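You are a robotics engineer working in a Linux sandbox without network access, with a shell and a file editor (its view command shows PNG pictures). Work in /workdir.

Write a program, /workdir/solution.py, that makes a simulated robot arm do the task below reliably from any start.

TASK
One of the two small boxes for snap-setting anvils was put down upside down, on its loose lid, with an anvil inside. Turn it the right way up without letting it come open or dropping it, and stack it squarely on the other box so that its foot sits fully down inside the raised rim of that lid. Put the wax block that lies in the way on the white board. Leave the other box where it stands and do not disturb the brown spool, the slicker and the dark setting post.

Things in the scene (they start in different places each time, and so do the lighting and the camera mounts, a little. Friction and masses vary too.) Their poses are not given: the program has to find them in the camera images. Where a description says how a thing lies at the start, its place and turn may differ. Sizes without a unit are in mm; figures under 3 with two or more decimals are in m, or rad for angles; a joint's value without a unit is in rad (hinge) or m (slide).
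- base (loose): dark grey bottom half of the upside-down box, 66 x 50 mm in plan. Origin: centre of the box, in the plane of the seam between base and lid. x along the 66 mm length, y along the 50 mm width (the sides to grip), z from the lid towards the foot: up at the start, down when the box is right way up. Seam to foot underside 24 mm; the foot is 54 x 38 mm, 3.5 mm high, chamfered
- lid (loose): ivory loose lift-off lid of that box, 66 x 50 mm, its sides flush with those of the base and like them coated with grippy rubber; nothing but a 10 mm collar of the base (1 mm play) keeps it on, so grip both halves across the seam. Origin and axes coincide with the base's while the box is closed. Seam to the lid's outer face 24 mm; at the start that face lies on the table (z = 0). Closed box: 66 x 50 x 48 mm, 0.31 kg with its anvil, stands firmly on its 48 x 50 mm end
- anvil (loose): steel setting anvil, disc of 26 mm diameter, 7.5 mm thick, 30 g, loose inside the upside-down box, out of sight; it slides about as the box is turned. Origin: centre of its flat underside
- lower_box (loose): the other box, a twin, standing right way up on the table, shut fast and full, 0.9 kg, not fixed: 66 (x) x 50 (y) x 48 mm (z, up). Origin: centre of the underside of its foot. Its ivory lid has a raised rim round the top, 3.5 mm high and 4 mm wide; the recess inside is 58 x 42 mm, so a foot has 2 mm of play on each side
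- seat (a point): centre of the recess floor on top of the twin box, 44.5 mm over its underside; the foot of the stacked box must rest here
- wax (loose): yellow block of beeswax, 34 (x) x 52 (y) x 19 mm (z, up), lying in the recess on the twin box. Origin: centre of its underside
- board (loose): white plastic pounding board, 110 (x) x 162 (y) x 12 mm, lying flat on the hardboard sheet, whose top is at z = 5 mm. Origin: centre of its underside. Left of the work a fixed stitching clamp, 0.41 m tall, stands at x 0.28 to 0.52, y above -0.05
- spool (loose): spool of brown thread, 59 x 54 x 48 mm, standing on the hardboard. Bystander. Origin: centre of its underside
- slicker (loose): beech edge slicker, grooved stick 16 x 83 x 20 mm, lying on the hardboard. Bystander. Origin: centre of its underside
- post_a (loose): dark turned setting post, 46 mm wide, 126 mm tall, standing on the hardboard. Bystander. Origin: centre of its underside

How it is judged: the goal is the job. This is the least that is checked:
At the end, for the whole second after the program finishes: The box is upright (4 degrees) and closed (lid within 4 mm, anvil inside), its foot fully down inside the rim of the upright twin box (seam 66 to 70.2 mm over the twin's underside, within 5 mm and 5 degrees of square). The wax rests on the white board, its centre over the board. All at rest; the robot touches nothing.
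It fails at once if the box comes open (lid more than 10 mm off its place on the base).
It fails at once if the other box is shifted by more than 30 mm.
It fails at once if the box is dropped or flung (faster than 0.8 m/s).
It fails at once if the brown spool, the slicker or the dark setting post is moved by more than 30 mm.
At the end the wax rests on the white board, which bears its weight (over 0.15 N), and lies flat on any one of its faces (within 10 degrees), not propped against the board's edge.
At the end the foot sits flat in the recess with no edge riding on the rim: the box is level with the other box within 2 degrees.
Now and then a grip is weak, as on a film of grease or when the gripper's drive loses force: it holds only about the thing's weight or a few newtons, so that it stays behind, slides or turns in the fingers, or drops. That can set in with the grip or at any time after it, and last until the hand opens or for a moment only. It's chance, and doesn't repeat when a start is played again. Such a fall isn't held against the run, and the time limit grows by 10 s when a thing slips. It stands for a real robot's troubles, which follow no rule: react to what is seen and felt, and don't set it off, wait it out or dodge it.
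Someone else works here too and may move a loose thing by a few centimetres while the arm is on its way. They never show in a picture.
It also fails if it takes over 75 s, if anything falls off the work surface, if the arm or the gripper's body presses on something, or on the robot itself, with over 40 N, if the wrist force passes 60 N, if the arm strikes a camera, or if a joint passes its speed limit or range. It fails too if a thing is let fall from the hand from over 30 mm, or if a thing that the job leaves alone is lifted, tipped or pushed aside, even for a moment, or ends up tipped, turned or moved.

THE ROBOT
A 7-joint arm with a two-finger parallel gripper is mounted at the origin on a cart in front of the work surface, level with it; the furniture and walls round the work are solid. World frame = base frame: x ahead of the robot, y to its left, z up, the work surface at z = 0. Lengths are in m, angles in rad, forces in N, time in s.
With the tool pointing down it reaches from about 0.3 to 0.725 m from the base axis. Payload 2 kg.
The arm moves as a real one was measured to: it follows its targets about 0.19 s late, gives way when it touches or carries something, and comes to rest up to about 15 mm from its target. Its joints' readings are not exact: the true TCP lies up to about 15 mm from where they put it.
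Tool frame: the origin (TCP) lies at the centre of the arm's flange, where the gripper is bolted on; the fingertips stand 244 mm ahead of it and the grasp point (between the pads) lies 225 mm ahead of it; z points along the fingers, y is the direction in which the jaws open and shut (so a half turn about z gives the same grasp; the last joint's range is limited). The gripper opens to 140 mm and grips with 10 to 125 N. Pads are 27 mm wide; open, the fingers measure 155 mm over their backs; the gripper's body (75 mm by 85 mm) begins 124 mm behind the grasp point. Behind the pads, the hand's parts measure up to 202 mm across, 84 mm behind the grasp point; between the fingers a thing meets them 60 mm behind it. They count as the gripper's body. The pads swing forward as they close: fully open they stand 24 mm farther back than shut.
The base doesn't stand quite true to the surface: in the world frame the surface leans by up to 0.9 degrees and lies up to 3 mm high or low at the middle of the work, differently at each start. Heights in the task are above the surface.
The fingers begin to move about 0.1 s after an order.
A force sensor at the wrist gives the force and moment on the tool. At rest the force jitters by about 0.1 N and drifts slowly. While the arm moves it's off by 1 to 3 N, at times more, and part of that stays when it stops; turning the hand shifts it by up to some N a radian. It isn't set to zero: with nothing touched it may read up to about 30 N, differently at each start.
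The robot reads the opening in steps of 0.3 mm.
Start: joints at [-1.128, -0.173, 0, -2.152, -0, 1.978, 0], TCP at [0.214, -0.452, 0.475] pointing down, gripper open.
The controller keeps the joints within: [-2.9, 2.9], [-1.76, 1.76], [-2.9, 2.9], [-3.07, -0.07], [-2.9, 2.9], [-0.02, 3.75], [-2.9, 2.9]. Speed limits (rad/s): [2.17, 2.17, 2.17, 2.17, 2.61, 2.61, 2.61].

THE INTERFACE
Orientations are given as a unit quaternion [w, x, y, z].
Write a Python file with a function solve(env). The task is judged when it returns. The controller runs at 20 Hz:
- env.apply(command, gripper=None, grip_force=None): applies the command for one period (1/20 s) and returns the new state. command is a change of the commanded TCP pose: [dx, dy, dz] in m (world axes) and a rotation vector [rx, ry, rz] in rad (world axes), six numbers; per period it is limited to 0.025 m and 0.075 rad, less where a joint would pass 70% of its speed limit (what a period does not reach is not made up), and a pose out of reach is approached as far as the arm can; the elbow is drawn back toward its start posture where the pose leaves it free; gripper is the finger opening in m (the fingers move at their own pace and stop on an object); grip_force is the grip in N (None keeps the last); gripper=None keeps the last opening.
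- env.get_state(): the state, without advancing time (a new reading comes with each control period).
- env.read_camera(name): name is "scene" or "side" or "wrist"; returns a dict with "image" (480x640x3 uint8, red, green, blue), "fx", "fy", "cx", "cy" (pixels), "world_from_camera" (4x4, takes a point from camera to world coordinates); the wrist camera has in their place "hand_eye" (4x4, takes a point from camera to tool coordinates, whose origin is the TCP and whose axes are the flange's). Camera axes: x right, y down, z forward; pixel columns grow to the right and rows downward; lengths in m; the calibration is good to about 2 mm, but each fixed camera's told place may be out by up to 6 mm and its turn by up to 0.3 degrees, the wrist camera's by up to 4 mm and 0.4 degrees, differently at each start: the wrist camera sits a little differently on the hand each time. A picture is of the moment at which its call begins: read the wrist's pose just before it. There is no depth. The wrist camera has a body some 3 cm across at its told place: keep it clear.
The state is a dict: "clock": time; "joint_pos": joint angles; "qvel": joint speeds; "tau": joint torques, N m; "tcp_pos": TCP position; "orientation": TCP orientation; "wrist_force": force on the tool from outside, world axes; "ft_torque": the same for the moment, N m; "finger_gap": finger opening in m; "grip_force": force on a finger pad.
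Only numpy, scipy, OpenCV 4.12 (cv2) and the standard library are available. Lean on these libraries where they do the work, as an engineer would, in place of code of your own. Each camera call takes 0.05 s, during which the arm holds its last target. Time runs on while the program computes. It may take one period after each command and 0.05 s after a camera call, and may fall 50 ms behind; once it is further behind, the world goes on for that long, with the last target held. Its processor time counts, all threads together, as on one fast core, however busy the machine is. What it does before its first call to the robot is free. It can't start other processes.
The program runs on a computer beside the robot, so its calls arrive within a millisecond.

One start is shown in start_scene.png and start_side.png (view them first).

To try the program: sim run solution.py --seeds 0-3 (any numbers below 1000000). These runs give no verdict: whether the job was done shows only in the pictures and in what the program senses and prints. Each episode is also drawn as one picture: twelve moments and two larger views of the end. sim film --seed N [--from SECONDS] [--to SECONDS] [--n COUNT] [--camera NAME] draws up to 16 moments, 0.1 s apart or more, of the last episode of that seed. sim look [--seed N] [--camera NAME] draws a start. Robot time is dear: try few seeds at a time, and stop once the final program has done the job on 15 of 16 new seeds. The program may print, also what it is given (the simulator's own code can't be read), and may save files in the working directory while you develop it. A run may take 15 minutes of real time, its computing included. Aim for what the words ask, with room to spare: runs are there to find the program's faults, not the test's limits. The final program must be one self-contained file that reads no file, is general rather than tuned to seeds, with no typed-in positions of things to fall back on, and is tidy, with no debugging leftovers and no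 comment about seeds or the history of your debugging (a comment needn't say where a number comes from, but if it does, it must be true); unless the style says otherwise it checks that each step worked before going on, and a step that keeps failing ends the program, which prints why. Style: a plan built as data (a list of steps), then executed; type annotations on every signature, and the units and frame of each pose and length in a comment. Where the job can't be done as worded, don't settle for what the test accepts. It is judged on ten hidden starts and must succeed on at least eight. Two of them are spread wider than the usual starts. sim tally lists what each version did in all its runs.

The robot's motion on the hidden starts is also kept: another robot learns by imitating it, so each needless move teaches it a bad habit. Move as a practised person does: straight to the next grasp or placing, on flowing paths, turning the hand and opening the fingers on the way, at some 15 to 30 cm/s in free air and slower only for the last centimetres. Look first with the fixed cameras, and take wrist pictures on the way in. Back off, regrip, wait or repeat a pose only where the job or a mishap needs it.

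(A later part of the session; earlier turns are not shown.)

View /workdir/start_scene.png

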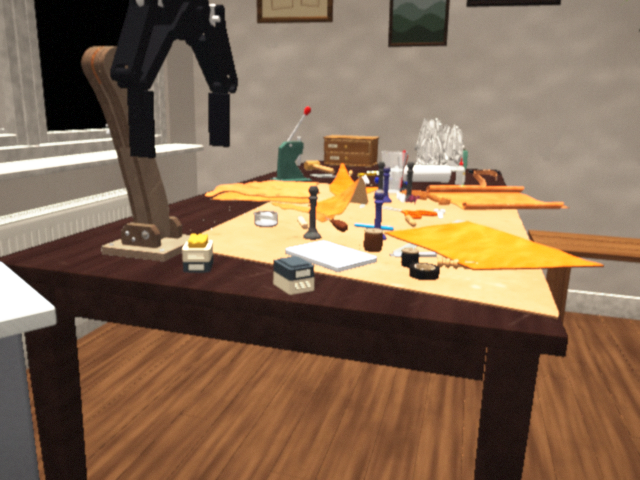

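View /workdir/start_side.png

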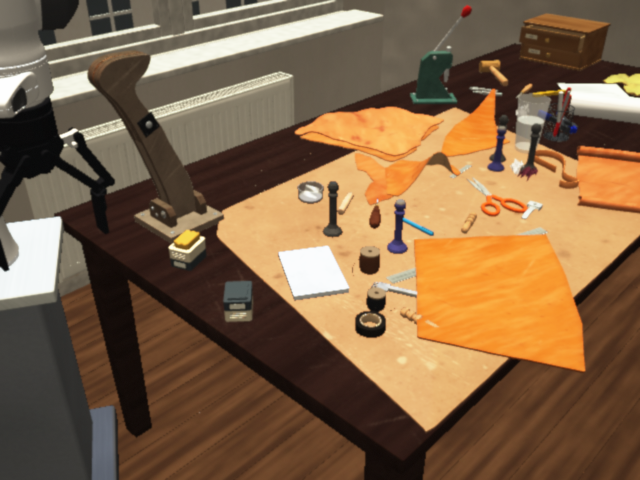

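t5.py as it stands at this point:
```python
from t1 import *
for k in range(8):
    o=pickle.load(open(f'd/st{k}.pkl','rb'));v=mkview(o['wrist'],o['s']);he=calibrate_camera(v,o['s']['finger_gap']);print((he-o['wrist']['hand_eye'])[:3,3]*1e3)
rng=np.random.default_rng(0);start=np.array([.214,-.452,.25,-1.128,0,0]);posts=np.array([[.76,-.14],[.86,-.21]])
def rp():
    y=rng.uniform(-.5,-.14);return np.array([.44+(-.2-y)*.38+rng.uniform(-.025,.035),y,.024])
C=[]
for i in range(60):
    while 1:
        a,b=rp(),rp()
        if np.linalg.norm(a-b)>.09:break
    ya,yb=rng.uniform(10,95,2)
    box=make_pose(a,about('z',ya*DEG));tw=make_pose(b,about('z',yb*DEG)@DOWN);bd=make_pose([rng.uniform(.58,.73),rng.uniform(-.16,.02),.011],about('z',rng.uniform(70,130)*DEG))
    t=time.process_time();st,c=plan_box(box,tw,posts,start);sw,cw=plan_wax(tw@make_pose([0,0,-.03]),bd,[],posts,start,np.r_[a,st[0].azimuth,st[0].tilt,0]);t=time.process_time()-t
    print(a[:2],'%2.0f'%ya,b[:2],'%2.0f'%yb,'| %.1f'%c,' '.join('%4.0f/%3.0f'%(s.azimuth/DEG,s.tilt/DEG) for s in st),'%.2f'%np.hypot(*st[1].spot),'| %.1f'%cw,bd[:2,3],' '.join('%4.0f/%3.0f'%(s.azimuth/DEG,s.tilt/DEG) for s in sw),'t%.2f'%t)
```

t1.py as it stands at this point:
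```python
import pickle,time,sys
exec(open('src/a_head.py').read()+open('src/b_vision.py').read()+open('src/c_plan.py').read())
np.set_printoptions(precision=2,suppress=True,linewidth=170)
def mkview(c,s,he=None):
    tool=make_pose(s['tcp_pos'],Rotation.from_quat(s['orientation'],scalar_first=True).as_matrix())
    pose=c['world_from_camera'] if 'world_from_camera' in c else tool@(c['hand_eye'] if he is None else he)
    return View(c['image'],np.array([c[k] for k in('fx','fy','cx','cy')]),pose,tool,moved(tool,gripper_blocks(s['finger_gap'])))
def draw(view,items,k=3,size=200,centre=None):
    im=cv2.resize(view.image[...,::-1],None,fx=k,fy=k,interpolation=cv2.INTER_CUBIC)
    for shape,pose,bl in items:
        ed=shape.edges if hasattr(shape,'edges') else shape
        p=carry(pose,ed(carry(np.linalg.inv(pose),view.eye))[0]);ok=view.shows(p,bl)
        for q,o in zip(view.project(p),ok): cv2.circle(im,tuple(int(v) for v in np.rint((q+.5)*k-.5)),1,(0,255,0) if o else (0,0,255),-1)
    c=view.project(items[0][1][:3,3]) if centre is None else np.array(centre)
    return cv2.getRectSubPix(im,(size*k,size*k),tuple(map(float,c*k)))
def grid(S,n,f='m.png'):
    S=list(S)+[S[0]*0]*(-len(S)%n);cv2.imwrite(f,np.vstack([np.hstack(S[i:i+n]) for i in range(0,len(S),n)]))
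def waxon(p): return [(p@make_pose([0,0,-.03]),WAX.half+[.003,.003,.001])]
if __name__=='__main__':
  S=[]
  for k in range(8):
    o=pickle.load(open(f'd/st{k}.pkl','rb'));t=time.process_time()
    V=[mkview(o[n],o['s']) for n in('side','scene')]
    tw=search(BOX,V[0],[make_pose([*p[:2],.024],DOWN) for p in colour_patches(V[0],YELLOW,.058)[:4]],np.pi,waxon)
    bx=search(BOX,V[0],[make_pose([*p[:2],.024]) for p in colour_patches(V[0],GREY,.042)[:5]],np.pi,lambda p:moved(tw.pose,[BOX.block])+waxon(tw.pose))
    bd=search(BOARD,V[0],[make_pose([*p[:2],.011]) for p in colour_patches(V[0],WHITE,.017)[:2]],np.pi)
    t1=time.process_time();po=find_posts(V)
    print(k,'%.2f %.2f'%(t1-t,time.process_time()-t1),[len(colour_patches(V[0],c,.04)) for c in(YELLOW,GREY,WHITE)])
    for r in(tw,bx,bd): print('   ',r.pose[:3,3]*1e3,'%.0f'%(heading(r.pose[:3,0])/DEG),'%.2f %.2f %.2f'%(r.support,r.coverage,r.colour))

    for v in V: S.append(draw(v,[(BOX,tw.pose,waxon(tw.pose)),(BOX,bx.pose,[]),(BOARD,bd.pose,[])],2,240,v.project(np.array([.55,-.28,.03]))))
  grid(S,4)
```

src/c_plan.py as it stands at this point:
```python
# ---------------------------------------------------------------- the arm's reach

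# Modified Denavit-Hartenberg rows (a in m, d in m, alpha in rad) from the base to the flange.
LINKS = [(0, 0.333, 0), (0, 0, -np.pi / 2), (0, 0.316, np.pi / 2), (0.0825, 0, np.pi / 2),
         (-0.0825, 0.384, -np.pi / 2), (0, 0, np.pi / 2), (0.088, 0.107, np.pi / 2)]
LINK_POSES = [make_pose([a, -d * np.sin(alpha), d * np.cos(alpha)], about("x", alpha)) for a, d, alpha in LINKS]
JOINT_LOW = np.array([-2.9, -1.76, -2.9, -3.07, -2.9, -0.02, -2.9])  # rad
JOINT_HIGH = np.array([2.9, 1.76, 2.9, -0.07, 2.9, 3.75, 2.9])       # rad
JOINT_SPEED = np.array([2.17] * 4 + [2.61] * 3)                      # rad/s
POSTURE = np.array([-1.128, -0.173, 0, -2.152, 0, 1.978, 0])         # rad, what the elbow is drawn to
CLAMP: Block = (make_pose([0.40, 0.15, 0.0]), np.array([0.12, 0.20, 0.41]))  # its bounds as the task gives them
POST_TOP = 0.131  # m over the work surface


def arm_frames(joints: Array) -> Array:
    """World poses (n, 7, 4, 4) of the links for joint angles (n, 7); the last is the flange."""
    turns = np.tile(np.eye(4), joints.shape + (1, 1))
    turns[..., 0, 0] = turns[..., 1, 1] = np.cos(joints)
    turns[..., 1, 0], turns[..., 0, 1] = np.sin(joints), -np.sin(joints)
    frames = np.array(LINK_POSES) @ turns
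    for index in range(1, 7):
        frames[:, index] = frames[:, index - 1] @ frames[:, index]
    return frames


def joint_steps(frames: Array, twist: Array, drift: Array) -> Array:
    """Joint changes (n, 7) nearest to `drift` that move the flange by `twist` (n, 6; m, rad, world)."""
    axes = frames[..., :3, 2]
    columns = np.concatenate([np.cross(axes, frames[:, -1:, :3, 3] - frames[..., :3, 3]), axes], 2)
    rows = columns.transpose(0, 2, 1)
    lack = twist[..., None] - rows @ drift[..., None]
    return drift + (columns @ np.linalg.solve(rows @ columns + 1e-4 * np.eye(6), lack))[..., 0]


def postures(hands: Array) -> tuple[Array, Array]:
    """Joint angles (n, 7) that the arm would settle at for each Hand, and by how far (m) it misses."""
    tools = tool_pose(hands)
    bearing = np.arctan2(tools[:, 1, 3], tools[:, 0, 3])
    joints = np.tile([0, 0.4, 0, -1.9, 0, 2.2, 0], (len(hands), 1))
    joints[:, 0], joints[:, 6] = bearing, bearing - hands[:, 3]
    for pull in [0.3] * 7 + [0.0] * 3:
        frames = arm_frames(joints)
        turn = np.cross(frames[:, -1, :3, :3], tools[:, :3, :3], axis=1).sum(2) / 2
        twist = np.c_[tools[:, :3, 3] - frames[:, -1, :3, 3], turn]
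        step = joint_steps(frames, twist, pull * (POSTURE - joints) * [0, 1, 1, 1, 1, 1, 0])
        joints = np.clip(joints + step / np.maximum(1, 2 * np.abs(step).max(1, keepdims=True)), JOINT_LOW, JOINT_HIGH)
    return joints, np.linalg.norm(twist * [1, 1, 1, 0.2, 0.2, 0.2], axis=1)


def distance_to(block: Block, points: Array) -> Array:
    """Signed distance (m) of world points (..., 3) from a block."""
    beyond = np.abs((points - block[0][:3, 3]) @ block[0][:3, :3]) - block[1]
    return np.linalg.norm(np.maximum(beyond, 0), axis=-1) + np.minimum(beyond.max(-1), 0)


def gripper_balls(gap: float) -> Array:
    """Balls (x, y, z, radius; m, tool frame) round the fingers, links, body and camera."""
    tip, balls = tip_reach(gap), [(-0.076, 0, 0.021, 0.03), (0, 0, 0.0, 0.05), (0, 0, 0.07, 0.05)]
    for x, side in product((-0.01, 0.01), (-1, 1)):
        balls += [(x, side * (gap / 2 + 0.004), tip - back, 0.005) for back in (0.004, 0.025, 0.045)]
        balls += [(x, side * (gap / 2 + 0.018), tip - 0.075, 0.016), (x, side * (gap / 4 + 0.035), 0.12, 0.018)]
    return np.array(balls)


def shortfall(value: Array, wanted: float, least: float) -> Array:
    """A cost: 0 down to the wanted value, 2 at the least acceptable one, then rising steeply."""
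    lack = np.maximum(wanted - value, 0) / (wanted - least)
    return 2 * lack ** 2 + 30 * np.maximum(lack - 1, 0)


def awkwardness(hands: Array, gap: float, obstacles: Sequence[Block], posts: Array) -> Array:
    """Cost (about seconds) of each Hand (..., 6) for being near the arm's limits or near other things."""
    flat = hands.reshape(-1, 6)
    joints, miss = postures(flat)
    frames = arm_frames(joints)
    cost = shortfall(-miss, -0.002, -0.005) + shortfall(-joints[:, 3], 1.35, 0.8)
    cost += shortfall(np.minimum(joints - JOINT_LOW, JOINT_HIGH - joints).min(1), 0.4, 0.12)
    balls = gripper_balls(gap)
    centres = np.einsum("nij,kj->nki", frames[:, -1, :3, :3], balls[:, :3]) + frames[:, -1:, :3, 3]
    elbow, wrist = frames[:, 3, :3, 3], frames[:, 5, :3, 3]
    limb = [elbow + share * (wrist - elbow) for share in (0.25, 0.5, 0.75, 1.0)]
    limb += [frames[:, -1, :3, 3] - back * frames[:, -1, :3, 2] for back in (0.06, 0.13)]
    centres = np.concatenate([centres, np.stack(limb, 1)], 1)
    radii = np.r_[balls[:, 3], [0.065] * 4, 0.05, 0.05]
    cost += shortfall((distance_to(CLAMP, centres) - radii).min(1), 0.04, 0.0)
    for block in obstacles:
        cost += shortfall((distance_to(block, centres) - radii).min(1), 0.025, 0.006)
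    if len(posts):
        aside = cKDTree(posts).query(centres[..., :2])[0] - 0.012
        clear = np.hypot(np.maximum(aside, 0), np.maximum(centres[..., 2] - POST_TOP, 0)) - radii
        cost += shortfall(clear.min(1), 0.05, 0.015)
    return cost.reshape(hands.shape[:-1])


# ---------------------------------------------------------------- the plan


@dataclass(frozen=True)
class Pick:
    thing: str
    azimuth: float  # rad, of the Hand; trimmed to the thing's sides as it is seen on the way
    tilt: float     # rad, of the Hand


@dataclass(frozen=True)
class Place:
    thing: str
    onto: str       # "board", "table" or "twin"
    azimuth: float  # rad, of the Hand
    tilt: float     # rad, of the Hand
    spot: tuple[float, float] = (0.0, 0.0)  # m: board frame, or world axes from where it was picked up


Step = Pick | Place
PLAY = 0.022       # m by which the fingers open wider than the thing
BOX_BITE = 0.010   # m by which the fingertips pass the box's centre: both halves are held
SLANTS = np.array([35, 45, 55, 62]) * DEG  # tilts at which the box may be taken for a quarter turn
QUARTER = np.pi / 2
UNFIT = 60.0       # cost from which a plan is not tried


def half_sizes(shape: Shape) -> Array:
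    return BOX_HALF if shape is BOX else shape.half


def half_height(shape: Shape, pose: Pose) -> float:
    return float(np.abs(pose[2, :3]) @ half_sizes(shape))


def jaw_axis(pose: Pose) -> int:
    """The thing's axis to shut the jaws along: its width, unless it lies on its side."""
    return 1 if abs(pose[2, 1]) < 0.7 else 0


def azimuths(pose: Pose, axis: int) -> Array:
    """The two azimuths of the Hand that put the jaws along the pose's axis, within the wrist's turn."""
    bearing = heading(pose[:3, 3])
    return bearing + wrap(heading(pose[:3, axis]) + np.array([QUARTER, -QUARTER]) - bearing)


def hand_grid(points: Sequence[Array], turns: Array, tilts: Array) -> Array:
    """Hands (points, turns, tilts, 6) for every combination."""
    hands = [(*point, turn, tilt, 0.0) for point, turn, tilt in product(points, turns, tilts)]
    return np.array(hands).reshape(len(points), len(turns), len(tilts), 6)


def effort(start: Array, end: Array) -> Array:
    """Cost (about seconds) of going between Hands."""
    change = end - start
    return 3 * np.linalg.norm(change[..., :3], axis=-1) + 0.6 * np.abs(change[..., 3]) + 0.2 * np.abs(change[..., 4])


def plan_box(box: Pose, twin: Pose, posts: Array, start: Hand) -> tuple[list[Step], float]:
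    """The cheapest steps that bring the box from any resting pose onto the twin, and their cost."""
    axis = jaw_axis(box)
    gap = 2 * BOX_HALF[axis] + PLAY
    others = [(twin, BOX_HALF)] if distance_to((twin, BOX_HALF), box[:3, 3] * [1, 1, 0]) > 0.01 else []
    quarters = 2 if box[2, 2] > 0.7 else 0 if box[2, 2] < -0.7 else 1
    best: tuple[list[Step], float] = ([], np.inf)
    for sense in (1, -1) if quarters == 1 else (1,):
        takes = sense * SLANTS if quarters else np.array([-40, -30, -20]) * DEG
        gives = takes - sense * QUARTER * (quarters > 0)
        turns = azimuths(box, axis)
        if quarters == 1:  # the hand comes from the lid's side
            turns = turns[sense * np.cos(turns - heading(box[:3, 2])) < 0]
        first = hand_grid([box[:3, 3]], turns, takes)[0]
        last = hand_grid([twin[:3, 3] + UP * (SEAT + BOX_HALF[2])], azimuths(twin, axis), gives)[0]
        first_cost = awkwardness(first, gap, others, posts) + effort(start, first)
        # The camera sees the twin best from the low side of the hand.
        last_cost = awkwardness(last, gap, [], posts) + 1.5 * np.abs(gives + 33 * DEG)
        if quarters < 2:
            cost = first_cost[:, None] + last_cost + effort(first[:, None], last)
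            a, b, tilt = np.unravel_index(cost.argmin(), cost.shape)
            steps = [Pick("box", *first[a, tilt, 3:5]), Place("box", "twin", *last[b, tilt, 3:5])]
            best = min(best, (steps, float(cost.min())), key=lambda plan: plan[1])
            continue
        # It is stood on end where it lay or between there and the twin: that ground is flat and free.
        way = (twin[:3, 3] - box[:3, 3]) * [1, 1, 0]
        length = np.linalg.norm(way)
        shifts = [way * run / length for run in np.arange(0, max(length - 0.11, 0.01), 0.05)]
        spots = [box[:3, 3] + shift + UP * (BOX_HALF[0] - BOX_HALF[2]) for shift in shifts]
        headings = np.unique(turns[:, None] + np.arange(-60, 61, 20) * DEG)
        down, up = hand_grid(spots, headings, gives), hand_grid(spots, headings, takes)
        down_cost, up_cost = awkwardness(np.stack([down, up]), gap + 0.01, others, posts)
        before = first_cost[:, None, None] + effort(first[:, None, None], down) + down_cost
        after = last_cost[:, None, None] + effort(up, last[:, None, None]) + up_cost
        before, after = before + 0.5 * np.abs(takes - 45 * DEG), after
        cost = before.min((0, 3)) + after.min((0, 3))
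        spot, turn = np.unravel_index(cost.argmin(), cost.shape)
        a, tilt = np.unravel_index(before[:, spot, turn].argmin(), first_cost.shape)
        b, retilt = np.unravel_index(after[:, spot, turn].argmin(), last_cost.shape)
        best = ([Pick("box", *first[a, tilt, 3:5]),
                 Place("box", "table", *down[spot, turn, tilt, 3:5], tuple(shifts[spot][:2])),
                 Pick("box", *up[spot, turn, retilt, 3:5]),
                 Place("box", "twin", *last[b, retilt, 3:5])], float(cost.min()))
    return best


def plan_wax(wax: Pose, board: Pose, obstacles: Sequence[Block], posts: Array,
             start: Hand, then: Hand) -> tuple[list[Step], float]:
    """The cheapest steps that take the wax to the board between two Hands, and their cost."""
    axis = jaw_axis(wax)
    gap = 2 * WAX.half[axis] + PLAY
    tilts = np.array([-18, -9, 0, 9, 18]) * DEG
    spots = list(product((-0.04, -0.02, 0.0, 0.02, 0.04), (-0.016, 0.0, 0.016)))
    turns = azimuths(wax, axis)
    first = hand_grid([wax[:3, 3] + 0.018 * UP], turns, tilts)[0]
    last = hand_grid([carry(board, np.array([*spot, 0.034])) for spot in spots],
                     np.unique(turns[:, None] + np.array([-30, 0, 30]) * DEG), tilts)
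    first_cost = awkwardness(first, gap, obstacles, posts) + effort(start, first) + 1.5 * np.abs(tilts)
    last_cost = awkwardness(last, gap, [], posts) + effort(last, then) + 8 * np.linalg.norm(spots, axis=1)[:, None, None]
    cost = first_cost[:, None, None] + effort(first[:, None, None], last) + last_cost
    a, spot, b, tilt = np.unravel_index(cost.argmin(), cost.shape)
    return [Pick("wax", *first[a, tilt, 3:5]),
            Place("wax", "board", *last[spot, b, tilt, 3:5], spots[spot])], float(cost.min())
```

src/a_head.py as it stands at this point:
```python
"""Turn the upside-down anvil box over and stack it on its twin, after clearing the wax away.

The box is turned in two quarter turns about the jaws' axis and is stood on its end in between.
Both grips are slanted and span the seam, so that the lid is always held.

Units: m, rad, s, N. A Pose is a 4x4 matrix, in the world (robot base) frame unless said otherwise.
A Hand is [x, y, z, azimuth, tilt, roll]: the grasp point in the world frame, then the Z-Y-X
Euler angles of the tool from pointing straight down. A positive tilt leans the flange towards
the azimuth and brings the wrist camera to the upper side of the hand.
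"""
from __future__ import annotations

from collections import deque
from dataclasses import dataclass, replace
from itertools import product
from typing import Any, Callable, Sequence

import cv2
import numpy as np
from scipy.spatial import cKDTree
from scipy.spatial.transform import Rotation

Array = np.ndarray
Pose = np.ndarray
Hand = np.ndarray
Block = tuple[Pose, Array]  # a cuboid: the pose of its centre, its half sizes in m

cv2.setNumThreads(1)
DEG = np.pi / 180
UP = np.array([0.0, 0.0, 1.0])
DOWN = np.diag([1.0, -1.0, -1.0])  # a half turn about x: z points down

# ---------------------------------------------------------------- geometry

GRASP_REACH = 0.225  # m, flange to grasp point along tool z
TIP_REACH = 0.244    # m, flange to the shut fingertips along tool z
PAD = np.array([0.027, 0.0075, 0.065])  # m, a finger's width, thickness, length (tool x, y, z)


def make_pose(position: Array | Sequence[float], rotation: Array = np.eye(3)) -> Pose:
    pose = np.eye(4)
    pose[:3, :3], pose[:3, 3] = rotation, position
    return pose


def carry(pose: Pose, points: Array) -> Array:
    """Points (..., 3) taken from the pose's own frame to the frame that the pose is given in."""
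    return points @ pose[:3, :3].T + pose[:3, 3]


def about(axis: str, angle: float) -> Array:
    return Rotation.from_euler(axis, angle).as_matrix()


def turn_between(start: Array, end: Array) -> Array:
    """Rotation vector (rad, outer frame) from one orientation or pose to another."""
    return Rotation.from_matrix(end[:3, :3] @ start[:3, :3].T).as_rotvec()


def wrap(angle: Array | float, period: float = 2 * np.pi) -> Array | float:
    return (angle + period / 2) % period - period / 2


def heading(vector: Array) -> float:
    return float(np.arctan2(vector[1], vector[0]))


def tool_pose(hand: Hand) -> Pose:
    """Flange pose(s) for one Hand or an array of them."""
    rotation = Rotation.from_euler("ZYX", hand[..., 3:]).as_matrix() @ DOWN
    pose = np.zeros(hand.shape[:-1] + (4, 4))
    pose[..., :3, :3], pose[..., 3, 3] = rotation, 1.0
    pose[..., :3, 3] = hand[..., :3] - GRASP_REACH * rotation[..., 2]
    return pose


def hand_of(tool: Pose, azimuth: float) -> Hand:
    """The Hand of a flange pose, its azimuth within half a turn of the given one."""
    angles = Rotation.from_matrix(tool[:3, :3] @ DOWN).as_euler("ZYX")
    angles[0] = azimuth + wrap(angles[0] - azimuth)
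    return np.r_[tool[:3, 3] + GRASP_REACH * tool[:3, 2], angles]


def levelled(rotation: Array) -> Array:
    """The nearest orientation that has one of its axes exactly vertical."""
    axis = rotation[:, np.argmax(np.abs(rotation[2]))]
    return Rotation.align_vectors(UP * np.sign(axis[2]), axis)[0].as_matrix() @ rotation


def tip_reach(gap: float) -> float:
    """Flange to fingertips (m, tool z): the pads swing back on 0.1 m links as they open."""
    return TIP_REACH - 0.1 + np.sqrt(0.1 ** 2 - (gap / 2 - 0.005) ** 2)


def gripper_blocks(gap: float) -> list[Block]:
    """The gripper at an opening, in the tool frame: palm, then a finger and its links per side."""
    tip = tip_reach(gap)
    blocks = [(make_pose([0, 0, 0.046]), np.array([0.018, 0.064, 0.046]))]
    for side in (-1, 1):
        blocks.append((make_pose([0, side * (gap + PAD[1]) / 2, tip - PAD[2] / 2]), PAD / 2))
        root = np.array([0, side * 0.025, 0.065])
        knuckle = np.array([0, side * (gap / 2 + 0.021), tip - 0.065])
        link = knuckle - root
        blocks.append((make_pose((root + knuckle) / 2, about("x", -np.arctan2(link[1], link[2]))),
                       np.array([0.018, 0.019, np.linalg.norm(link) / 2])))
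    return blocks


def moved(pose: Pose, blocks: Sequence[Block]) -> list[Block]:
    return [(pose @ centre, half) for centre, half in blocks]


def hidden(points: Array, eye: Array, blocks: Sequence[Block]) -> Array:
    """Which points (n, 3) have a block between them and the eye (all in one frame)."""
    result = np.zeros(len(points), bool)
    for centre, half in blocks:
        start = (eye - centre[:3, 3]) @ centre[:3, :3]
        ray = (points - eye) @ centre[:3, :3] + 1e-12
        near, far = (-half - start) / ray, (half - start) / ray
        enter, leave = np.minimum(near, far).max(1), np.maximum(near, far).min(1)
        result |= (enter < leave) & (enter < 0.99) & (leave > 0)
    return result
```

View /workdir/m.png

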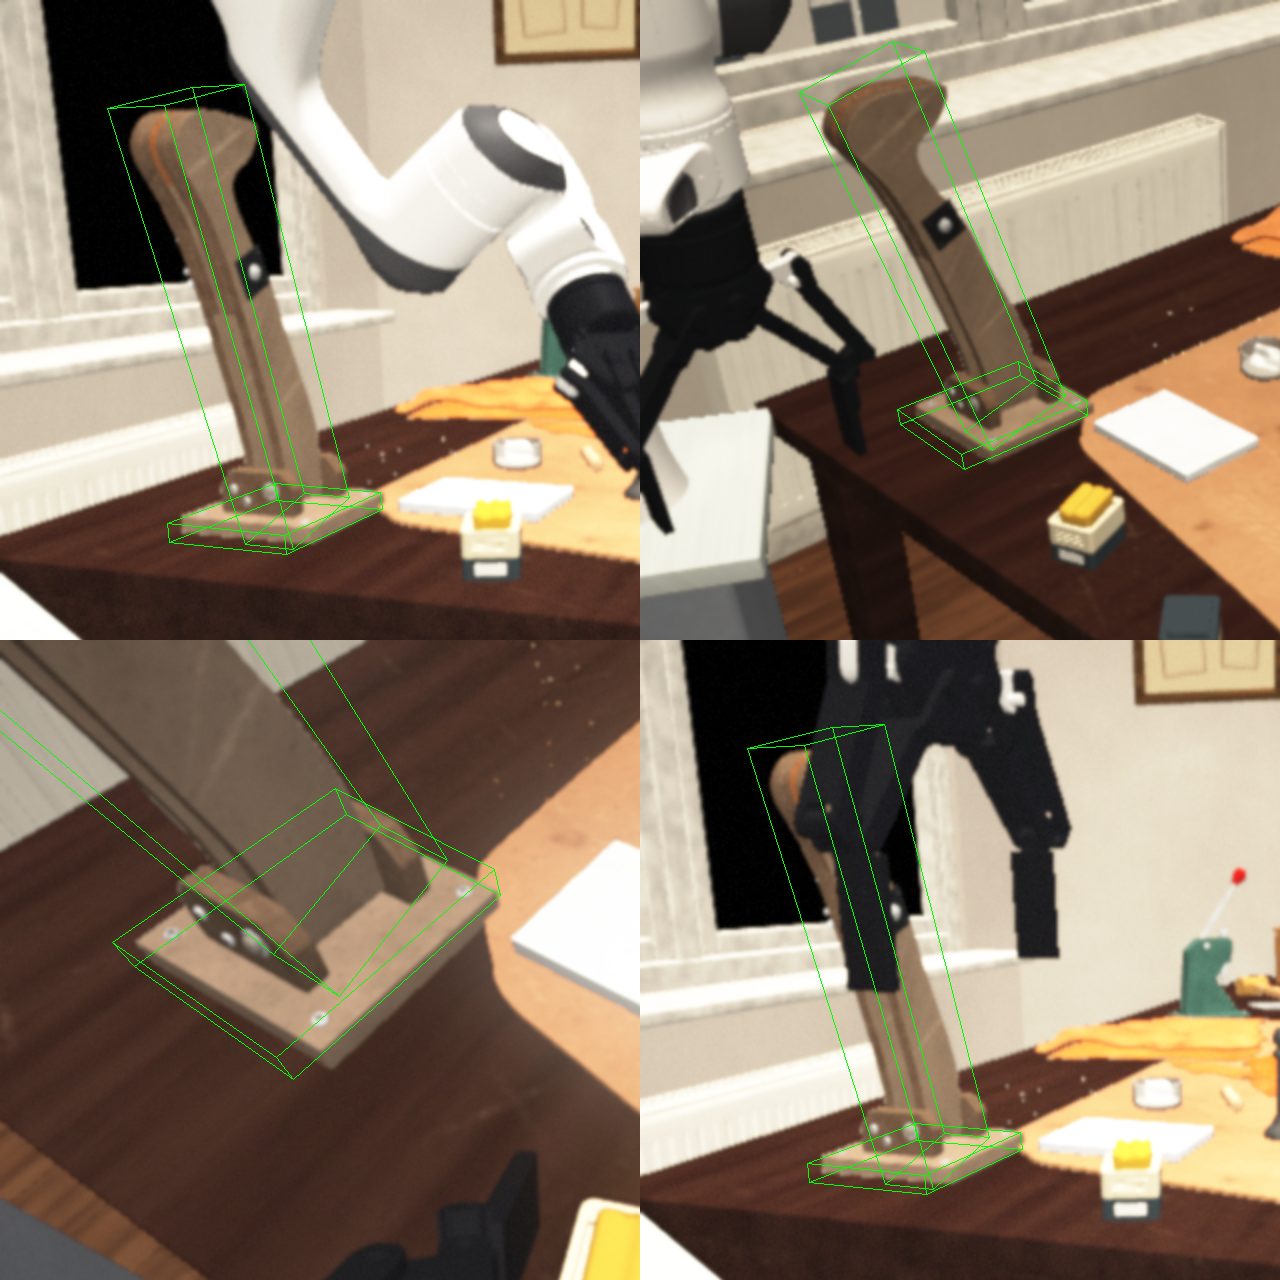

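```bash
cd /workdir; python3 - <<'E'
s=open('src/c_plan.py').read()
s=s.replace('''CLAMP: Block = (make_pose([0.40, 0.15, 0.0]), np.array([0.12, 0.20, 0.41]))  # its bounds as the task gives them
''','''# The fixed stitching clamp, kept clear of: blocks round its leaning jaws and its foot.
CLAMP: list[Block] = [
    (make_pose([0.385, 0.03, 0.21], about("z", 27 * DEG) @ about("y", -15 * DEG)), np.array([0.06, 0.03, 0.215])),
    (make_pose([0.42, 0.045, 0.0], about("z", 27 * DEG)), np.array([0.08, 0.07, 0.06]))]
''')
s=s.replace('''    cost += shortfall((distance_to(CLAMP, centres) - radii).min(1), 0.04, 0.0)
''','''    for block in CLAMP:
        cost += shortfall((distance_to(block, centres) - radii).min(1), 0.065, 0.02)
''').replace("0.025, 0.006)","0.02, 0.004)")
s=s.replace('''    for x, side in product((-0.01, 0.01), (-1, 1)):
        balls += [(x, side * (gap / 2 + 0.004), tip - back, 0.005) for back in (0.004, 0.025, 0.045)]
        balls += [(x, side * (gap / 2 + 0.018), tip - 0.075, 0.016), (x, side * (gap / 4 + 0.035), 0.12, 0.018)]
''','''    for side in (-1, 1):
        balls += [(x, side * (gap / 2 + 0.004), tip - back, 0.005)
                  for x, back in product((-0.01, 0.01), (0.004, 0.025, 0.045))]
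        balls += [(0, side * (gap / 2 + 0.015), tip - 0.078, 0.019), (0, side * (gap / 4 + 0.035), 0.12, 0.022)]
''')
open('src/c_plan.py','w').write(s)
E
python3 t5.py | awk 'NR>8' | cut -c1-150 | awk -F'|' '{split($2,a," ");split($3,b," "); if(a[1]>8||b[1]>8)print}'
cat > src/d_arm.py <<'E'
# ---------------------------------------------------------------- moving

PERIOD = 0.05         # s
TRAVEL_SPEED = 0.20   # m/s, mean over a stroke
TURN_SPEED = 0.75     # rad/s, mean over a stroke
FORCE_LIMIT = 25.0    # N of sudden change at the wrist that counts as a knock


class Mishap(Exception):
    """A step did not work out; the message says how."""


def ease(share: float) -> float:
    return 0.5 - 0.5 * np.cos(np.pi * np.clip(share, 0, 1))


def stroke_time(start: Hand, end: Hand) -> float:
    """Seconds for an unhurried stroke between two Hands."""
    flange = np.linalg.norm(tool_pose(end)[:3, 3] - tool_pose(start)[:3, 3])
    return max(0.4, np.linalg.norm(end[:3] - start[:3]) / TRAVEL_SPEED, flange / (1.15 * TRAVEL_SPEED),
               np.linalg.norm((end - start)[3:] * [0.9, 1, 1]) / TURN_SPEED)


class Arm:
    """Makes the grasp point follow a reference Hand, trimming out the arm's sag and friction."""

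    def __init__(self, env: Any) -> None:
        self.env = env
        self._read(env.get_state())
        self.command = self.tool.copy()                               # flange pose last ordered
        self.reference = hand_of(self.tool, heading(self.tool[:3, 3]))
        self.expected = self.reference.copy()                         # the reference, as late as the arm is
        self.recent = deque([self.reference] * 3, maxlen=3)
        self.trim = np.zeros(6)                                       # added to the reference, as a Hand
        self.boost = np.zeros(6)
        self.forces = deque([self.state["wrist_force"]] * 16, maxlen=16)  # N, world axes
        self.camera: Pose | None = None                               # wrist camera, tool frame

    def _read(self, state: dict[str, Any]) -> None:
        self.state, self.clock, self.gap = state, state["clock"], state["finger_gap"]
        self.tool = make_pose(state["tcp_pos"], Rotation.from_quat(state["orientation"], scalar_first=True).as_matrix())

    def _advance(self, state: dict[str, Any]) -> None:
        for _ in range(round((state["clock"] - self.clock) / PERIOD)):
            self.recent.append(self.reference)
            self.expected = self.expected + 0.37 * (self.recent[0] - self.expected)
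            self.forces.append(state["wrist_force"])
        self._read(state)

    @property
    def hand(self) -> Hand:
        return hand_of(self.tool, self.reference[3])

    @property
    def push(self) -> Array:
        """The force (N, world axes) that has come on the tool over the last half second or so."""
        forces = np.array(self.forces)
        return forces[-2:].mean(0) - np.median(forces[:8], axis=0)

    def follow(self, reference: Hand, trimming: bool = True, gap: float | None = None, force: float | None = None) -> None:
        """One control period; trimming is left off while the hand is held by what it touches."""
        self.reference = reference.copy()
        if trimming:
            error = self.expected - self.hand
            self.trim = np.clip(self.trim + 3.0 * PERIOD * error, -TRIM_LIMIT, TRIM_LIMIT)
            self.boost = self.boost + 0.5 * (0.7 * error - self.boost)
        twist = difference(self.command, tool_pose(self.reference + self.trim + self.boost))
        joints = joint_steps(arm_frames(self.state["joint_pos"][None]), twist[None], np.zeros((1, 7)))[0]
        twist /= max(1.0, np.linalg.norm(twist[:3]) / 0.024, np.linalg.norm(twist[3:]) / 0.072,
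                     np.max(np.abs(joints) / (0.6 * JOINT_SPEED * PERIOD)))
        self.command = stepped(self.command, twist)
        self._advance(self.env.apply(twist, gripper=gap, grip_force=force))

    def halt(self) -> None:
        """Stop where the arm has got to, not where it was bound."""
        self.reference = self.expected.copy()
        self.recent.extend([self.reference] * 3)

    def set_fingers(self, gap: float, force: float | None = None, enough: float = np.inf) -> None:
        """Hold still until the fingers have stopped, or have opened to `enough` (m)."""
        gaps = []
        while len(gaps) < 40 and self.gap < enough and (len(gaps) < 5 or np.ptp(gaps[-3:]) > 0.0004):
            self.follow(self.reference, False, gap, force)
            gaps.append(self.gap)

    def look(self, name: str) -> View:
        self._advance(self.env.get_state())
        tool, gap = self.tool, self.gap
        shot = self.env.read_camera(name)
        self._advance(self.env.get_state())
        lens = np.array([shot[key] for key in ("fx", "fy", "cx", "cy")])
        blocks = moved(tool, gripper_blocks(gap))
        if name != "wrist":
            return View(shot["image"], lens, np.asarray(shot["world_from_camera"]), tool, blocks)
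        if self.camera is None:
            self.camera = calibrate_camera(View(shot["image"], lens, tool @ shot["hand_eye"], tool, blocks), gap)
        return View(shot["image"], lens, tool @ self.camera, tool, blocks)


TRIM_LIMIT = np.array([0.035] * 3 + [0.1] * 3)  # m, rad


class Glide:
    """One flowing move in three overlapping strokes: draw clear, travel, close in along a line.

    The goal may shift as pictures come in. The hand slows as it closes in, and waits at the gate
    only if it is not yet lined up by then.
    """

    def __init__(self, start: Hand, goal: Hand, clear: Array, line: Array, standoff: float, gate: float) -> None:
        self.clear = np.r_[clear, 0, 0, 0]   # m, world: the first stroke
        self.line = np.r_[line, 0, 0, 0]     # unit vector, world: from the goal back along the last stroke
        self.height, self.gate = standoff, gate  # m from the goal along the line
        self.aim, self.speed, self.time = goal.copy(), 0.0, 0.0
        self.rest = start + self.clear - (goal + self.line * standoff)
        size = np.linalg.norm(clear)
        self.clear_time = 0.35 + size / 0.2
        self.begin = 0.45 * self.clear_time if size else 0.0
        self.travel_time = stroke_time(start + self.clear, start + self.clear - self.rest)

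    @property
    def time_to_travel(self) -> float:
        return self.begin + self.travel_time - self.time

    def step(self, goal: Hand, elapsed: float, lined_up: bool, floor: float, crawl: float) -> Hand:
        """The next reference; it ends at height `floor` (m), which it reaches at `crawl` (m/s)."""
        self.time += elapsed
        lack = (goal - self.aim) * min(1.0, elapsed / np.clip(self.time_to_travel / 3, 0.15, 0.5))
        self.aim += lack / max(1.0, np.linalg.norm(lack[:3]) / (0.12 * elapsed), np.linalg.norm(lack[3:]) / (0.5 * elapsed))
        if lined_up and self.height < self.gate + 0.012:
            self.gate = -np.inf
        wanted = min(0.16, max(crawl, 3.2 * (self.height - max(floor, 0) - 0.003)), 6 * max(self.height - self.gate, 0))
        if self.time_to_travel < 0.45:
            self.speed = min(wanted, self.speed + 0.4 * elapsed)
            self.height = max(floor, self.height - self.speed * elapsed)
        return (self.aim + self.line * self.height - self.clear * (1 - ease(self.time / self.clear_time))
                + self.rest * (1 - ease((self.time - self.begin) / self.travel_time)))


E
cat > src/e_job.py <<'E'
# ---------------------------------------------------------------- the job

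GRIP_FORCE = {"box": 70.0, "wax": 25.0}  # N
LOOK_EVERY = 0.3   # s between wrist pictures
TOUCH = 3.5        # N of upward push that tells a thing has been set down
ATTEMPTS = 6       # mishaps after which the program gives up
FACES = {          # the ways each thing can lie, up to a turn about the vertical
    "box": [np.eye(3), DOWN, about("y", QUARTER), about("x", QUARTER)],
    "wax": [np.eye(3), about("x", QUARTER), about("y", QUARTER)]}


def wax_seat(twin: Pose) -> Pose:
    """Where the wax lies while it is in the twin's recess."""
    return twin @ make_pose([0, 0, -SEAT - WAX.half[2]])


class Job:
    def __init__(self, env: Any) -> None:
        self.arm = Arm(env)
        self.things: dict[str, Track] = {}
        self.posts = np.zeros((0, 2))   # m, world x and y
        self.wax_at = "twin"            # or "hand", "board" or "elsewhere"
        self.held: str | None = None
        self.first_grip = np.eye(4)     # the held thing in the tool frame, as it was taken
        self.taken_from = np.eye(4)     # where it lay then
        self.clear = np.zeros(3)        # m, world: how to draw clear before the next travel
        self.looked = 0.0               # s, clock at the last wrist picture

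    # ------------------------------------------------------------ looking

    def survey(self) -> None:
        """Find everything with the fixed cameras."""
        side, scene = self.arm.look("side"), self.arm.look("scene")
        self.posts = find_posts([side, scene])

        def under_wax(pose: Pose) -> list[Block]:
            return [(wax_seat(pose), WAX.half + 0.003)]

        def guesses(colour: int, top: float, height: float, rotation: Array) -> list[Pose]:
            return [make_pose([*point[:2], height], rotation) for point in colour_patches(side, colour, top)[:4]]

        twin = search(BOX, side, guesses(YELLOW, 0.058, BOX_HALF[2], DOWN), np.pi, under_wax)
        box = search(BOX, side, guesses(GREY, 0.042, BOX_HALF[2], np.eye(3)), np.pi,
                     lambda pose: [(twin.pose, BOX_HALF), *under_wax(twin.pose)])
        board = search(BOARD, side, guesses(WHITE, BOARD_TOP, BOARD_TOP - BOARD.half[2], np.eye(3)), np.pi)
        for name, shape, found in (("twin", BOX, twin), ("box", BOX, box), ("board", BOARD, board)):
            if found.support * found.colour < 0.2:
                raise Mishap(f"the {name} is not to be seen")
            self.things[name] = Track(shape, found.pose)
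        self.things["wax"] = Track(WAX, wax_seat(twin.pose))

    def watch(self, names: Sequence[str], every: float = LOOK_EVERY) -> None:
        """Take a wrist picture if one is due, and update the named things from it."""
        if self.arm.clock - self.looked < every - PERIOD / 2:
            return
        self.looked = self.arm.clock
        view = self.arm.look("wrist")
        for track in self.things.values():
            track.predict(view.tool)
        for name in names:
            self.things[name].update(view, self.cover(name))
        if self.wax_at == "twin":
            self.things["wax"].pose = wax_seat(self.things["twin"].pose)

    def cover(self, name: str) -> list[Block]:
        """The things that may hide the named one."""
        return [block for other, track in self.things.items() if other not in (name, "board")
                for block in track.blocks(0.003 if other == "wax" and self.wax_at == "twin" else 0.0015)]

    def find_again(self, name: str) -> None:
        """Draw back and find a thing that got away, on whichever face it lies."""
        self.withdraw(0.09 * UP)
        shape, colour = (BOX, GREY) if name == "box" else (WAX, YELLOW)
        twin, best = self.things["twin"].pose, Sighting(np.eye(4), np.eye(6), 0.0, 0.0)
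        for camera in ("wrist", "side", "scene"):
            view = self.arm.look(camera)
            floor = twin[2, 3] - BOX_HALF[2] if camera == "wrist" else 0.0
            guesses = []
            for rotation, lift in product(FACES[name], (0.0, 0.012, 0.046)):
                height = floor + lift + half_height(shape, make_pose([0, 0, 0], rotation))
                for point in colour_patches(view, colour, height + 0.01)[:3]:
                    if (lift > 0.04) == (np.linalg.norm((point - twin[:3, 3])[:2]) < 0.035) and not (lift == 0.012 and name == "box"):
                        guesses.append(make_pose([*point[:2], height], rotation))
            found = search(shape, view, guesses, 2 * np.pi if name == "box" else np.pi, lambda pose: self.cover(name))
            if found.sound(0.5) and found.support * found.colour > 0.55:
                best = found
                break
        if not best.sound(0.5):
            raise Mishap(f"the {name} is not to be seen, or has come apart")
        self.things[name] = Track(shape, best.pose)

    def stacking_error(self) -> Array:
        """The box's pose off its seat: 3 m, 3 rad, in the twin's axes."""
        twin, box = self.things["twin"].pose, self.things["box"].pose
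        relative = np.linalg.inv(twin) @ box
        if relative[0, 0] < 0:
            relative = relative @ make_pose([0, 0, 0], about("z", np.pi))
        return difference(make_pose([0, 0, -SEAT - BOX_HALF[2]]), relative)

    def stacked(self) -> bool:
        error = np.abs(self.stacking_error())
        return bool((error < [0.004, 0.0035, 0.0022, 2.5 * DEG, 2.5 * DEG, 5 * DEG]).all())

    def wax_on_board(self) -> bool:
        wax = carry(np.linalg.inv(self.things["board"].pose), self.things["wax"].pose[:3, 3])
        return bool((np.abs(wax[:2]) < BOARD.half[:2] - 0.018).all() and np.abs(self.things["wax"].pose[2, :3]).max() > 0.99)

    # ------------------------------------------------------------ planning

    def make_plan(self) -> list[Step]:
        """The steps that remain, from where things now lie."""
        box, twin, wax, board = (self.things[name].pose for name in ("box", "twin", "wax", "board"))
        steps, cost = ([], 0.0) if self.stacked() else plan_box(box, twin, self.posts, self.arm.reference)
        if self.wax_at != "board":
            then = np.r_[box[:3, 3], steps[0].azimuth, steps[0].tilt, 0.0] if steps else self.arm.reference
            obstacles = [(box, BOX_HALF)] + [(twin, BOX_HALF)] * (self.wax_at != "twin")
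            wax_steps, wax_cost = plan_wax(wax, board, obstacles, self.posts, self.arm.reference, then)
            steps, cost = wax_steps + steps, max(cost, wax_cost)
        if cost > UNFIT:
            raise Mishap("there is no safe way to reach the things where they lie")
        return steps

    def grasp_goal(self, step: Pick) -> Hand:
        track = self.things[step.thing]
        azimuth = step.azimuth + wrap(heading(track.pose[:3, jaw_axis(track.pose)]) + QUARTER - step.azimuth, np.pi)
        goal = np.r_[track.pose[:3, 3], azimuth, step.tilt, 0.0]
        reach = tip_reach(2 * half_sizes(track.shape)[jaw_axis(track.pose)]) - GRASP_REACH
        ahead = tool_pose(goal)[:3, 2]
        if step.thing == "box":
            goal[:3] += ahead * (BOX_BITE - reach)
        else:  # the fingers' lowest corner stays clear of the rim or of the ground
            lowest = 0.0075 if self.wax_at == "twin" else 0.005
            goal[:3] += UP * (lowest + PAD[0] / 2 * abs(np.sin(step.tilt)) - half_height(WAX, track.pose)) - ahead * reach
        return goal

    def place_goal(self, step: Place) -> Hand:
        """The Hand that brings the thing, as it sits in the fingers, to rest."""
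        track = self.things[step.thing]
        rotation = levelled((tool_pose(np.array([0, 0, 0, step.azimuth, step.tilt, 0])) @ track.grip)[:3, :3])
        rest = half_height(track.shape, make_pose([0, 0, 0], rotation))
        if step.onto == "twin":
            pose = self.things["twin"].pose @ make_pose([0, 0, -SEAT - BOX_HALF[2]])
            if pose[:3, 0] @ rotation[:, 0] < 0:
                pose = pose @ make_pose([0, 0, 0], about("z", np.pi))
        elif step.onto == "board":
            pose = make_pose(carry(self.things["board"].pose, np.array([*step.spot, BOARD.half[2] + rest])), rotation)
        else:
            pose = make_pose(self.taken_from[:3, 3] + [*step.spot, rest - half_height(track.shape, self.taken_from)], rotation)
        return hand_of(pose @ np.linalg.inv(track.grip), step.azimuth)

    # ------------------------------------------------------------ acting

    def pick(self, step: Pick) -> None:
        arm, track = self.arm, self.things[step.thing]
        guide = "twin" if step.thing == "wax" and self.wax_at == "twin" else step.thing
        width = 2 * half_sizes(track.shape)[jaw_axis(track.pose)]
        goal = self.grasp_goal(step)
        back = -tool_pose(goal)[:3, 2]
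        around = np.linalg.norm(goal[:3] - arm.reference[:3]) < 0.025 and abs(goal[3] - arm.reference[3]) < 8 * DEG
        if around:  # the open fingers straddle it already and only swing over
            glide = Glide(arm.reference, goal, np.zeros(3), back, 0.0, -np.inf)
        else:
            glide = Glide(arm.reference, goal, self.clear, back, *((0.095, 0.055) if step.thing == "box" else (0.07, 0.025)))
        self.clear = -0.06 * tool_pose(goal)[:3, 2]
        clock = arm.clock - PERIOD
        while True:
            goal = self.grasp_goal(step)
            error = (goal - arm.hand)[:3] @ arm.tool[:3, :3]
            seen = self.things[guide].misses < 2
            lined_up = seen and (np.abs(error[:2]) < [0.008, 0.005]).all() and abs(goal[3] - arm.hand[3]) < 5 * DEG
            late = -glide.time_to_travel
            if glide.height <= 0 and late > 0 and seen and (np.abs(error) < np.array([0.003, 0.0015, 0.003]) * max(1, late)).all():
                break
            if late > 4.0 or (late > 1.2 and self.things[guide].misses > 4):
                raise Mishap(f"could not line up on the {step.thing}")
            if np.linalg.norm(arm.push) > FORCE_LIMIT / 2 and late > 0:
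                raise Mishap(f"the fingers met something on the way to the {step.thing}")
            elapsed, clock = arm.clock - clock, arm.clock
            arm.follow(glide.step(goal, elapsed, lined_up, 0.0, 0.03), gap=width + PLAY + 0.01 * around)
            self.watch(sorted({"twin", guide}))
        arm.set_fingers(0.0, GRIP_FORCE[step.thing])
        self.held, self.taken_from = step.thing, track.pose
        self.wax_at = "hand" if step.thing == "wax" else self.wax_at
        track.attach(arm.tool)
        if abs(arm.gap - width) > 0.004:
            raise Mishap(f"the fingers closed to {arm.gap * 1000:.0f} mm on the {step.thing}")
        self.watch([step.thing], 0.0)
        self.first_grip = track.grip

    def check_grip(self) -> None:
        track = self.things[self.held]
        slip = difference(self.first_grip, track.grip)
        if self.arm.gap < 2 * np.abs(track.grip[1, :3]) @ half_sizes(track.shape) - 0.008 or track.misses > 2:
            raise Mishap(f"the {self.held} is gone from the fingers")
        if np.linalg.norm(slip[:3]) > 0.006 or np.linalg.norm(slip[3:]) > 9 * DEG:
            raise Mishap(f"the {self.held} is slipping")

    def place(self, step: Place) -> None:
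        arm, goal = self.arm, self.place_goal(step)
        lift, standoff, gate, slack = {"table": (0.035, 0.032, 0.016, 0.005), "board": (0.04, 0.05, 0.02, 0.006),
                                       "twin": (0.07, 0.03, 0.008, 0.0012)}[step.onto]
        glide = Glide(arm.reference, goal, UP * max(lift * (step.onto != "twin"), goal[2] + standoff - arm.reference[2]), UP, standoff, gate)
        names = [step.thing] + [step.onto] * (step.onto != "table")
        clock = arm.clock - PERIOD
        while not (glide.height < gate + 0.004 and arm.push[2] > TOUCH):
            goal = self.place_goal(step)
            error, late = goal - arm.hand, -glide.time_to_travel
            lined_up = (self.things[names[-1]].misses < 2 and np.linalg.norm(error[:2]) < slack * max(1, late / 1.5)
                        and np.abs(error[3:]).max() < (1.5 if step.onto == "twin" else 4) * DEG)
            self.check_grip()
            if late > 6.0 or glide.height <= -0.03:
                raise Mishap(f"could not set the {step.thing} on the {step.onto}")
            if np.linalg.norm(arm.push) > FORCE_LIMIT:
                raise Mishap(f"the {step.thing} met something on its way")
            elapsed, clock = arm.clock - clock, arm.clock
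            arm.follow(glide.step(goal, elapsed, lined_up, -0.03, 0.02))
            self.watch(names)
        arm.halt()
        arm.follow(arm.reference, False)
        if step.onto == "twin":
            self.watch(names, 0.0)
        self.release()
        if step.onto == "board":
            self.wax_at = "board"

    def release(self) -> None:
        arm, name = self.arm, self.held
        self.things[name].detach(arm.tool)
        self.held = None
        arm.set_fingers(arm.gap + PLAY, enough=arm.gap + PLAY / 2)
        self.clear = 0.05 * UP - 0.03 * arm.tool[:3, 2]

    def withdraw(self, way: Array, names: Sequence[str] = ()) -> None:
        """Move the hand straight by `way` (m, world), watching the named things."""
        arm, start, begun = self.arm, self.arm.reference, self.arm.clock
        time = 0.35 + np.linalg.norm(way) / 0.2
        while arm.clock - begun < time + 0.2:
            arm.follow(start + np.r_[way, 0, 0, 0] * ease((arm.clock + PERIOD - begun) / time))
            if names:
                self.watch(names)
        self.clear = np.zeros(3)

    def run(self) -> None:
        self.survey()
        self.watch(["twin"], 0.0)
        plan = self.make_plan()
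        print(plan)
        for step in plan:
            (self.pick if isinstance(step, Pick) else self.place)(step)
        self.withdraw(-0.07 * self.arm.tool[:3, 2] + 0.02 * UP, ["box", "twin"])
        print(self.stacked(), self.stacking_error() * np.r_[[1e3] * 3, [1 / DEG] * 3])


def solve(env: Any) -> None:
    try:
        Job(env).run()
    except Mishap as mishap:
        print(f"Giving up: {mishap}.")
E
cat > src/z_debug.py <<'E'


# ---- debug
import pickle as _pk, os as _os, time as _tm, traceback as _tb
_L = {'tick': [], 'pics': [], 'ev': [], 'upd': []}
_J = []
def _wrap(cls, name, before=None, after=None):
    f = getattr(cls, name)
    def g(self, *a, **k):
        if before: before(self, *a, **k)
        r = f(self, *a, **k)
        if after: after(self, r, *a, **k)
        return r
    setattr(cls, name, g)
_wrap(Job, '__init__', after=lambda s, r, *a: _J.append(s))
_wrap(Arm, 'follow', after=lambda s, r, *a, **k: _L['tick'].append(dict(t=s.clock, ref=s.reference, exp=s.expected, hand=s.hand, trim=s.trim, F=s.state['wrist_force'], M=s.state['ft_torque'], push=s.push, gap=s.gap, gf=s.state['grip_force'], q=s.state['joint_pos'])))
_wrap(Arm, 'look', after=lambda s, r, n: _L['pics'].append(dict(t=s.clock - .05, name=n, image=r.image, lens=r.lens, pose=r.pose, tool=r.tool, blocks=r.blocks)))
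def _name(tr): return next((k for k, v in _J[-1].things.items() if v is tr), '?')
def _upd(s, r, view, blocks): _L['upd'].append(dict(pic=len(_L['pics']) - 1, name=_name(s), pose=s.pose, before=_B[0], grip=s.grip, misses=s.misses, blocks=blocks, err=s.error, found=list(_F)))
_F = []; _B = [0]
def _pre(s, *a): _F.clear(); _B[0] = s.pose
_wrap(Track, 'update', _pre, _upd)
_sight = sight
def sight(*a, **k):
    r = _sight(*a, **k); _F.append((r.pose, r.support, r.coverage, r.colour)); return r
def _ev(n):
    def f(s, *a, **k):
        _L['ev'].append((s.arm.clock, n, str(a)))
        x = a[0] if a else ''
        print('%.2f %s %s' % (s.arm.clock, n, '%s %s %.0f/%.0f' % (x.thing, getattr(x, 'onto', ''), x.azimuth / DEG, x.tilt / DEG) if hasattr(x, 'tilt') else x if isinstance(x, str) else ''), (s.stacking_error() * np.r_[[1e3] * 3, [1 / DEG] * 3]).round(1) if n == 'release' and s.held == 'box' and abs(s.stacking_error()[:3]).max() < .02 else '')
    return f
for _n in ('pick', 'place', 'release', 'find_again', 'withdraw', 'put_down'):
    if hasattr(Job, _n): _wrap(Job, _n, _ev(_n))
_solve = solve
def solve(env):
    np.set_printoptions(precision=2, suppress=True, linewidth=200)
    try: _solve(env)
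    except Exception: print(_tb.format_exc())
    j = _J[-1]
    print('end %.1f' % j.arm.clock, (j.stacking_error() * np.r_[[1e3] * 3, [1 / DEG] * 3]).round(1))
    for n in ('side', 'scene', 'wrist'): j.arm.look(n)
    k = len([f for f in _os.listdir('d') if f.startswith('run')])
    _pk.dump(_L, open('d/run%d.pkl' % k, 'wb')); print('log', k)
E
cat > mk.sh <<'E'
cat src/a_head.py src/b_vision.py src/c_plan.py src/d_arm.py src/e_job.py > solution.py; cat solution.py src/z_debug.py > dbg.py
E
sed -i '/        print(plan)/d' src/e_job.py; sh mk.sh; sim run dbg.py --seeds 1
```

```text
[ 0.45 -0.16] 13 [ 0.58 -0.5 ] 72 | 5.6 -167/ 62 -167/-28 -167/ 55 -108/-35 0.20 | 9.6 [ 0.61 -0.  ]   72/ 18  -78/ 18 t0.07
[ 0.51 -0.39] 67 [ 0.53 -0.49] 65 | 11.2   67/ 35   27/-55   27/ 45 -115/-45 0.00 | 6.5 [ 0.67 -0.09]   65/-18   65/-18 t0.04
[ 0.44 -0.15] 43 [ 0.48 -0.27] 21 | 13.9 -137/ 45    3/-45    3/ 35   21/-55 0.00 | 6.2 [ 0.69 -0.07] -159/ 18 -129/ 18 t0.04
[ 0.42 -0.18] 81 [ 0.45 -0.28] 77 | 24.6  -99/ 45   21/-45   21/ 35   77/-55 0.00 | 6.0 [ 0.62 -0.  ] -103/ 18  -73/ 18 t0.04
[ 0.56 -0.43] 63 [ 0.49 -0.37] 89 | 15.4 -117/ 45 -137/-45 -137/ 62  -91/-28 0.00 | 7.2 [0.65 0.01]  -91/ 18  -61/ 18 t0.04
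[ 0.52 -0.35] 20 [ 0.49 -0.24] 72 | 5.3   20/ 35   20/-55   20/ 35   72/-55 0.00 | 9.5 [0.72 0.01] -108/ 18 -108/ 18 t0.04
[ 0.44 -0.22] 85 [ 0.54 -0.4 ] 53 | 4.6  -95/ 62 -155/-28 -155/ 62 -127/-28 0.05 | 13.5 [0.63 0.02] -127/ 18  -97/ 18 t0.05
[ 0.49 -0.31] 59 [ 0.58 -0.47] 11 | 5.1 -121/ 62 -121/-28 -121/ 45   11/-45 0.05 | 26.8 [0.7  0.02] -169/ -9 -139/ -9 t0.05
[ 0.44 -0.23] 72 [ 0.48 -0.36] 17 | 5.4 -108/ 45   12/-45   12/ 35   17/-55 0.00 | 20.2 [ 0.64 -0.  ] -163/ 18 -133/ 18 t0.05
[ 0.5  -0.34] 34 [ 0.56 -0.45] 26 | 5.5 -146/ 62 -146/-28 -146/ 55   26/-35 0.00 | 9.9 [ 0.71 -0.06] -154/ 18 -124/ 18 t0.05
[ 0.48 -0.27] 59 [ 0.53 -0.47] 44 | 4.0 -121/ 62 -141/-28 -141/ 62 -136/-28 0.05 | 8.2 [0.73 0.01] -136/ 18 -106/ 18 t0.06
[ 0.48 -0.29] 12 [ 0.5  -0.41] 59 | 4.4 -168/ 62 -148/-28 -148/ 55 -121/-35 0.00 | 11.4 [0.61 0.02] -121/ 18  -91/ 18 t0.05
[ 0.49 -0.34] 65 [ 0.54 -0.42] 72 | 15.7 -115/ 35 -155/-55 -155/ 62 -108/-28 0.00 | 4.2 [ 0.59 -0.1 ] -108/ 18 -108/ 18 t0.05
[ 0.49 -0.36] 14 [ 0.46 -0.18] 27 | 4.7   14/ 35   14/-55   14/ 35   27/-55 0.00 | 11.4 [ 0.68 -0.02]   27/-18   57/-18 t0.05
[ 0.48 -0.28] 56 [ 0.5  -0.38] 62 | 9.0 -124/ 35   16/-55   16/ 35   62/-55 0.00 | 4.4 [ 0.67 -0.09] -118/ 18 -118/ 18 t0.05
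[ 0.47 -0.18] 51 [ 0.49 -0.41] 26 | 4.3 -129/ 62 -149/-28 -149/ 55 -154/-35 0.10 | 12.1 [0.73 0.  ] -154/ 18 -124/ 18 t0.06
[ 0.47 -0.32] 22 [ 0.52 -0.39] 11 | 6.9 -158/ 62  -38/-28  -38/ 35   11/-55 0.00 | 16.7 [ 0.65 -0.02] -169/ 18 -139/ 18 t0.05
[ 0.43 -0.19] 71 [ 0.5  -0.32] 23 | 7.2 -109/ 45   11/-45   11/ 35   23/-55 0.00 | 8.4 [ 0.62 -0.03] -157/ 18 -127/ 18 t0.05
[ 0.51 -0.42] 46 [ 0.47 -0.23] 22 | 4.5 -134/ 62 -154/-28 -154/ 62 -158/-28 0.00 | 10.6 [ 0.68 -0.03] -158/ 18 -128/ 18 t0.05
[ 0.55 -0.4 ] 31 [ 0.54 -0.49] 72 | 14.6   31/ 35   51/-55   51/ 35 -108/-55 0.00 | 6.7 [ 0.66 -0.08] -108/  9  -78/  9 t0.05
[ 0.53 -0.45] 35 [ 0.49 -0.36] 46 | 3.8 -145/ 62 -145/-28 -145/ 62 -134/-28 0.00 | 8.4 [ 0.72 -0.08] -134/ 18 -104/ 18 t0.05
[ 0.52 -0.35] 44 [ 0.57 -0.49] 52 | 4.2 -136/ 62 -136/-28 -136/ 62 -128/-28 0.00 | 10.9 [0.61 0.01] -128/ 18  -98/ 18 t0.05
[ 0.42 -0.19] 77 [ 0.48 -0.31] 50 | 8.9 -103/ 62 -163/-28 -163/ 62 -130/-28 0.00 | 6.4 [ 0.69 -0.06] -130/ 18 -100/ 18 t0.05
[ 0.44 -0.22] 27 [ 0.49 -0.3 ] 13 | 7.1 -153/ 62  -33/-28  -33/ 35   13/-55 0.00 | 22.4 [ 0.73 -0.01] -167/ 18 -137/ 18 t0.05
seed 1: ran (7.55 s, 0.3 s of it while the program computed)
  peaks (forces smoothed over 0.04 s; joint_speed as a share of its limit): {'wrist_N': 4.66, 'joint_speed': 0.54}
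  printed:
    0.33 pick wax  50/-18 
    3.95 place wax board 80/-18 
    Giving up: the wax is gone from the fingers.
    end 6.0 [-100.6  167.6   47.3 -176.1   36.4   -0.5]
    log 0
seed 1 drawn, picture: /workdir/pics/film_10_1.png
1 run
```

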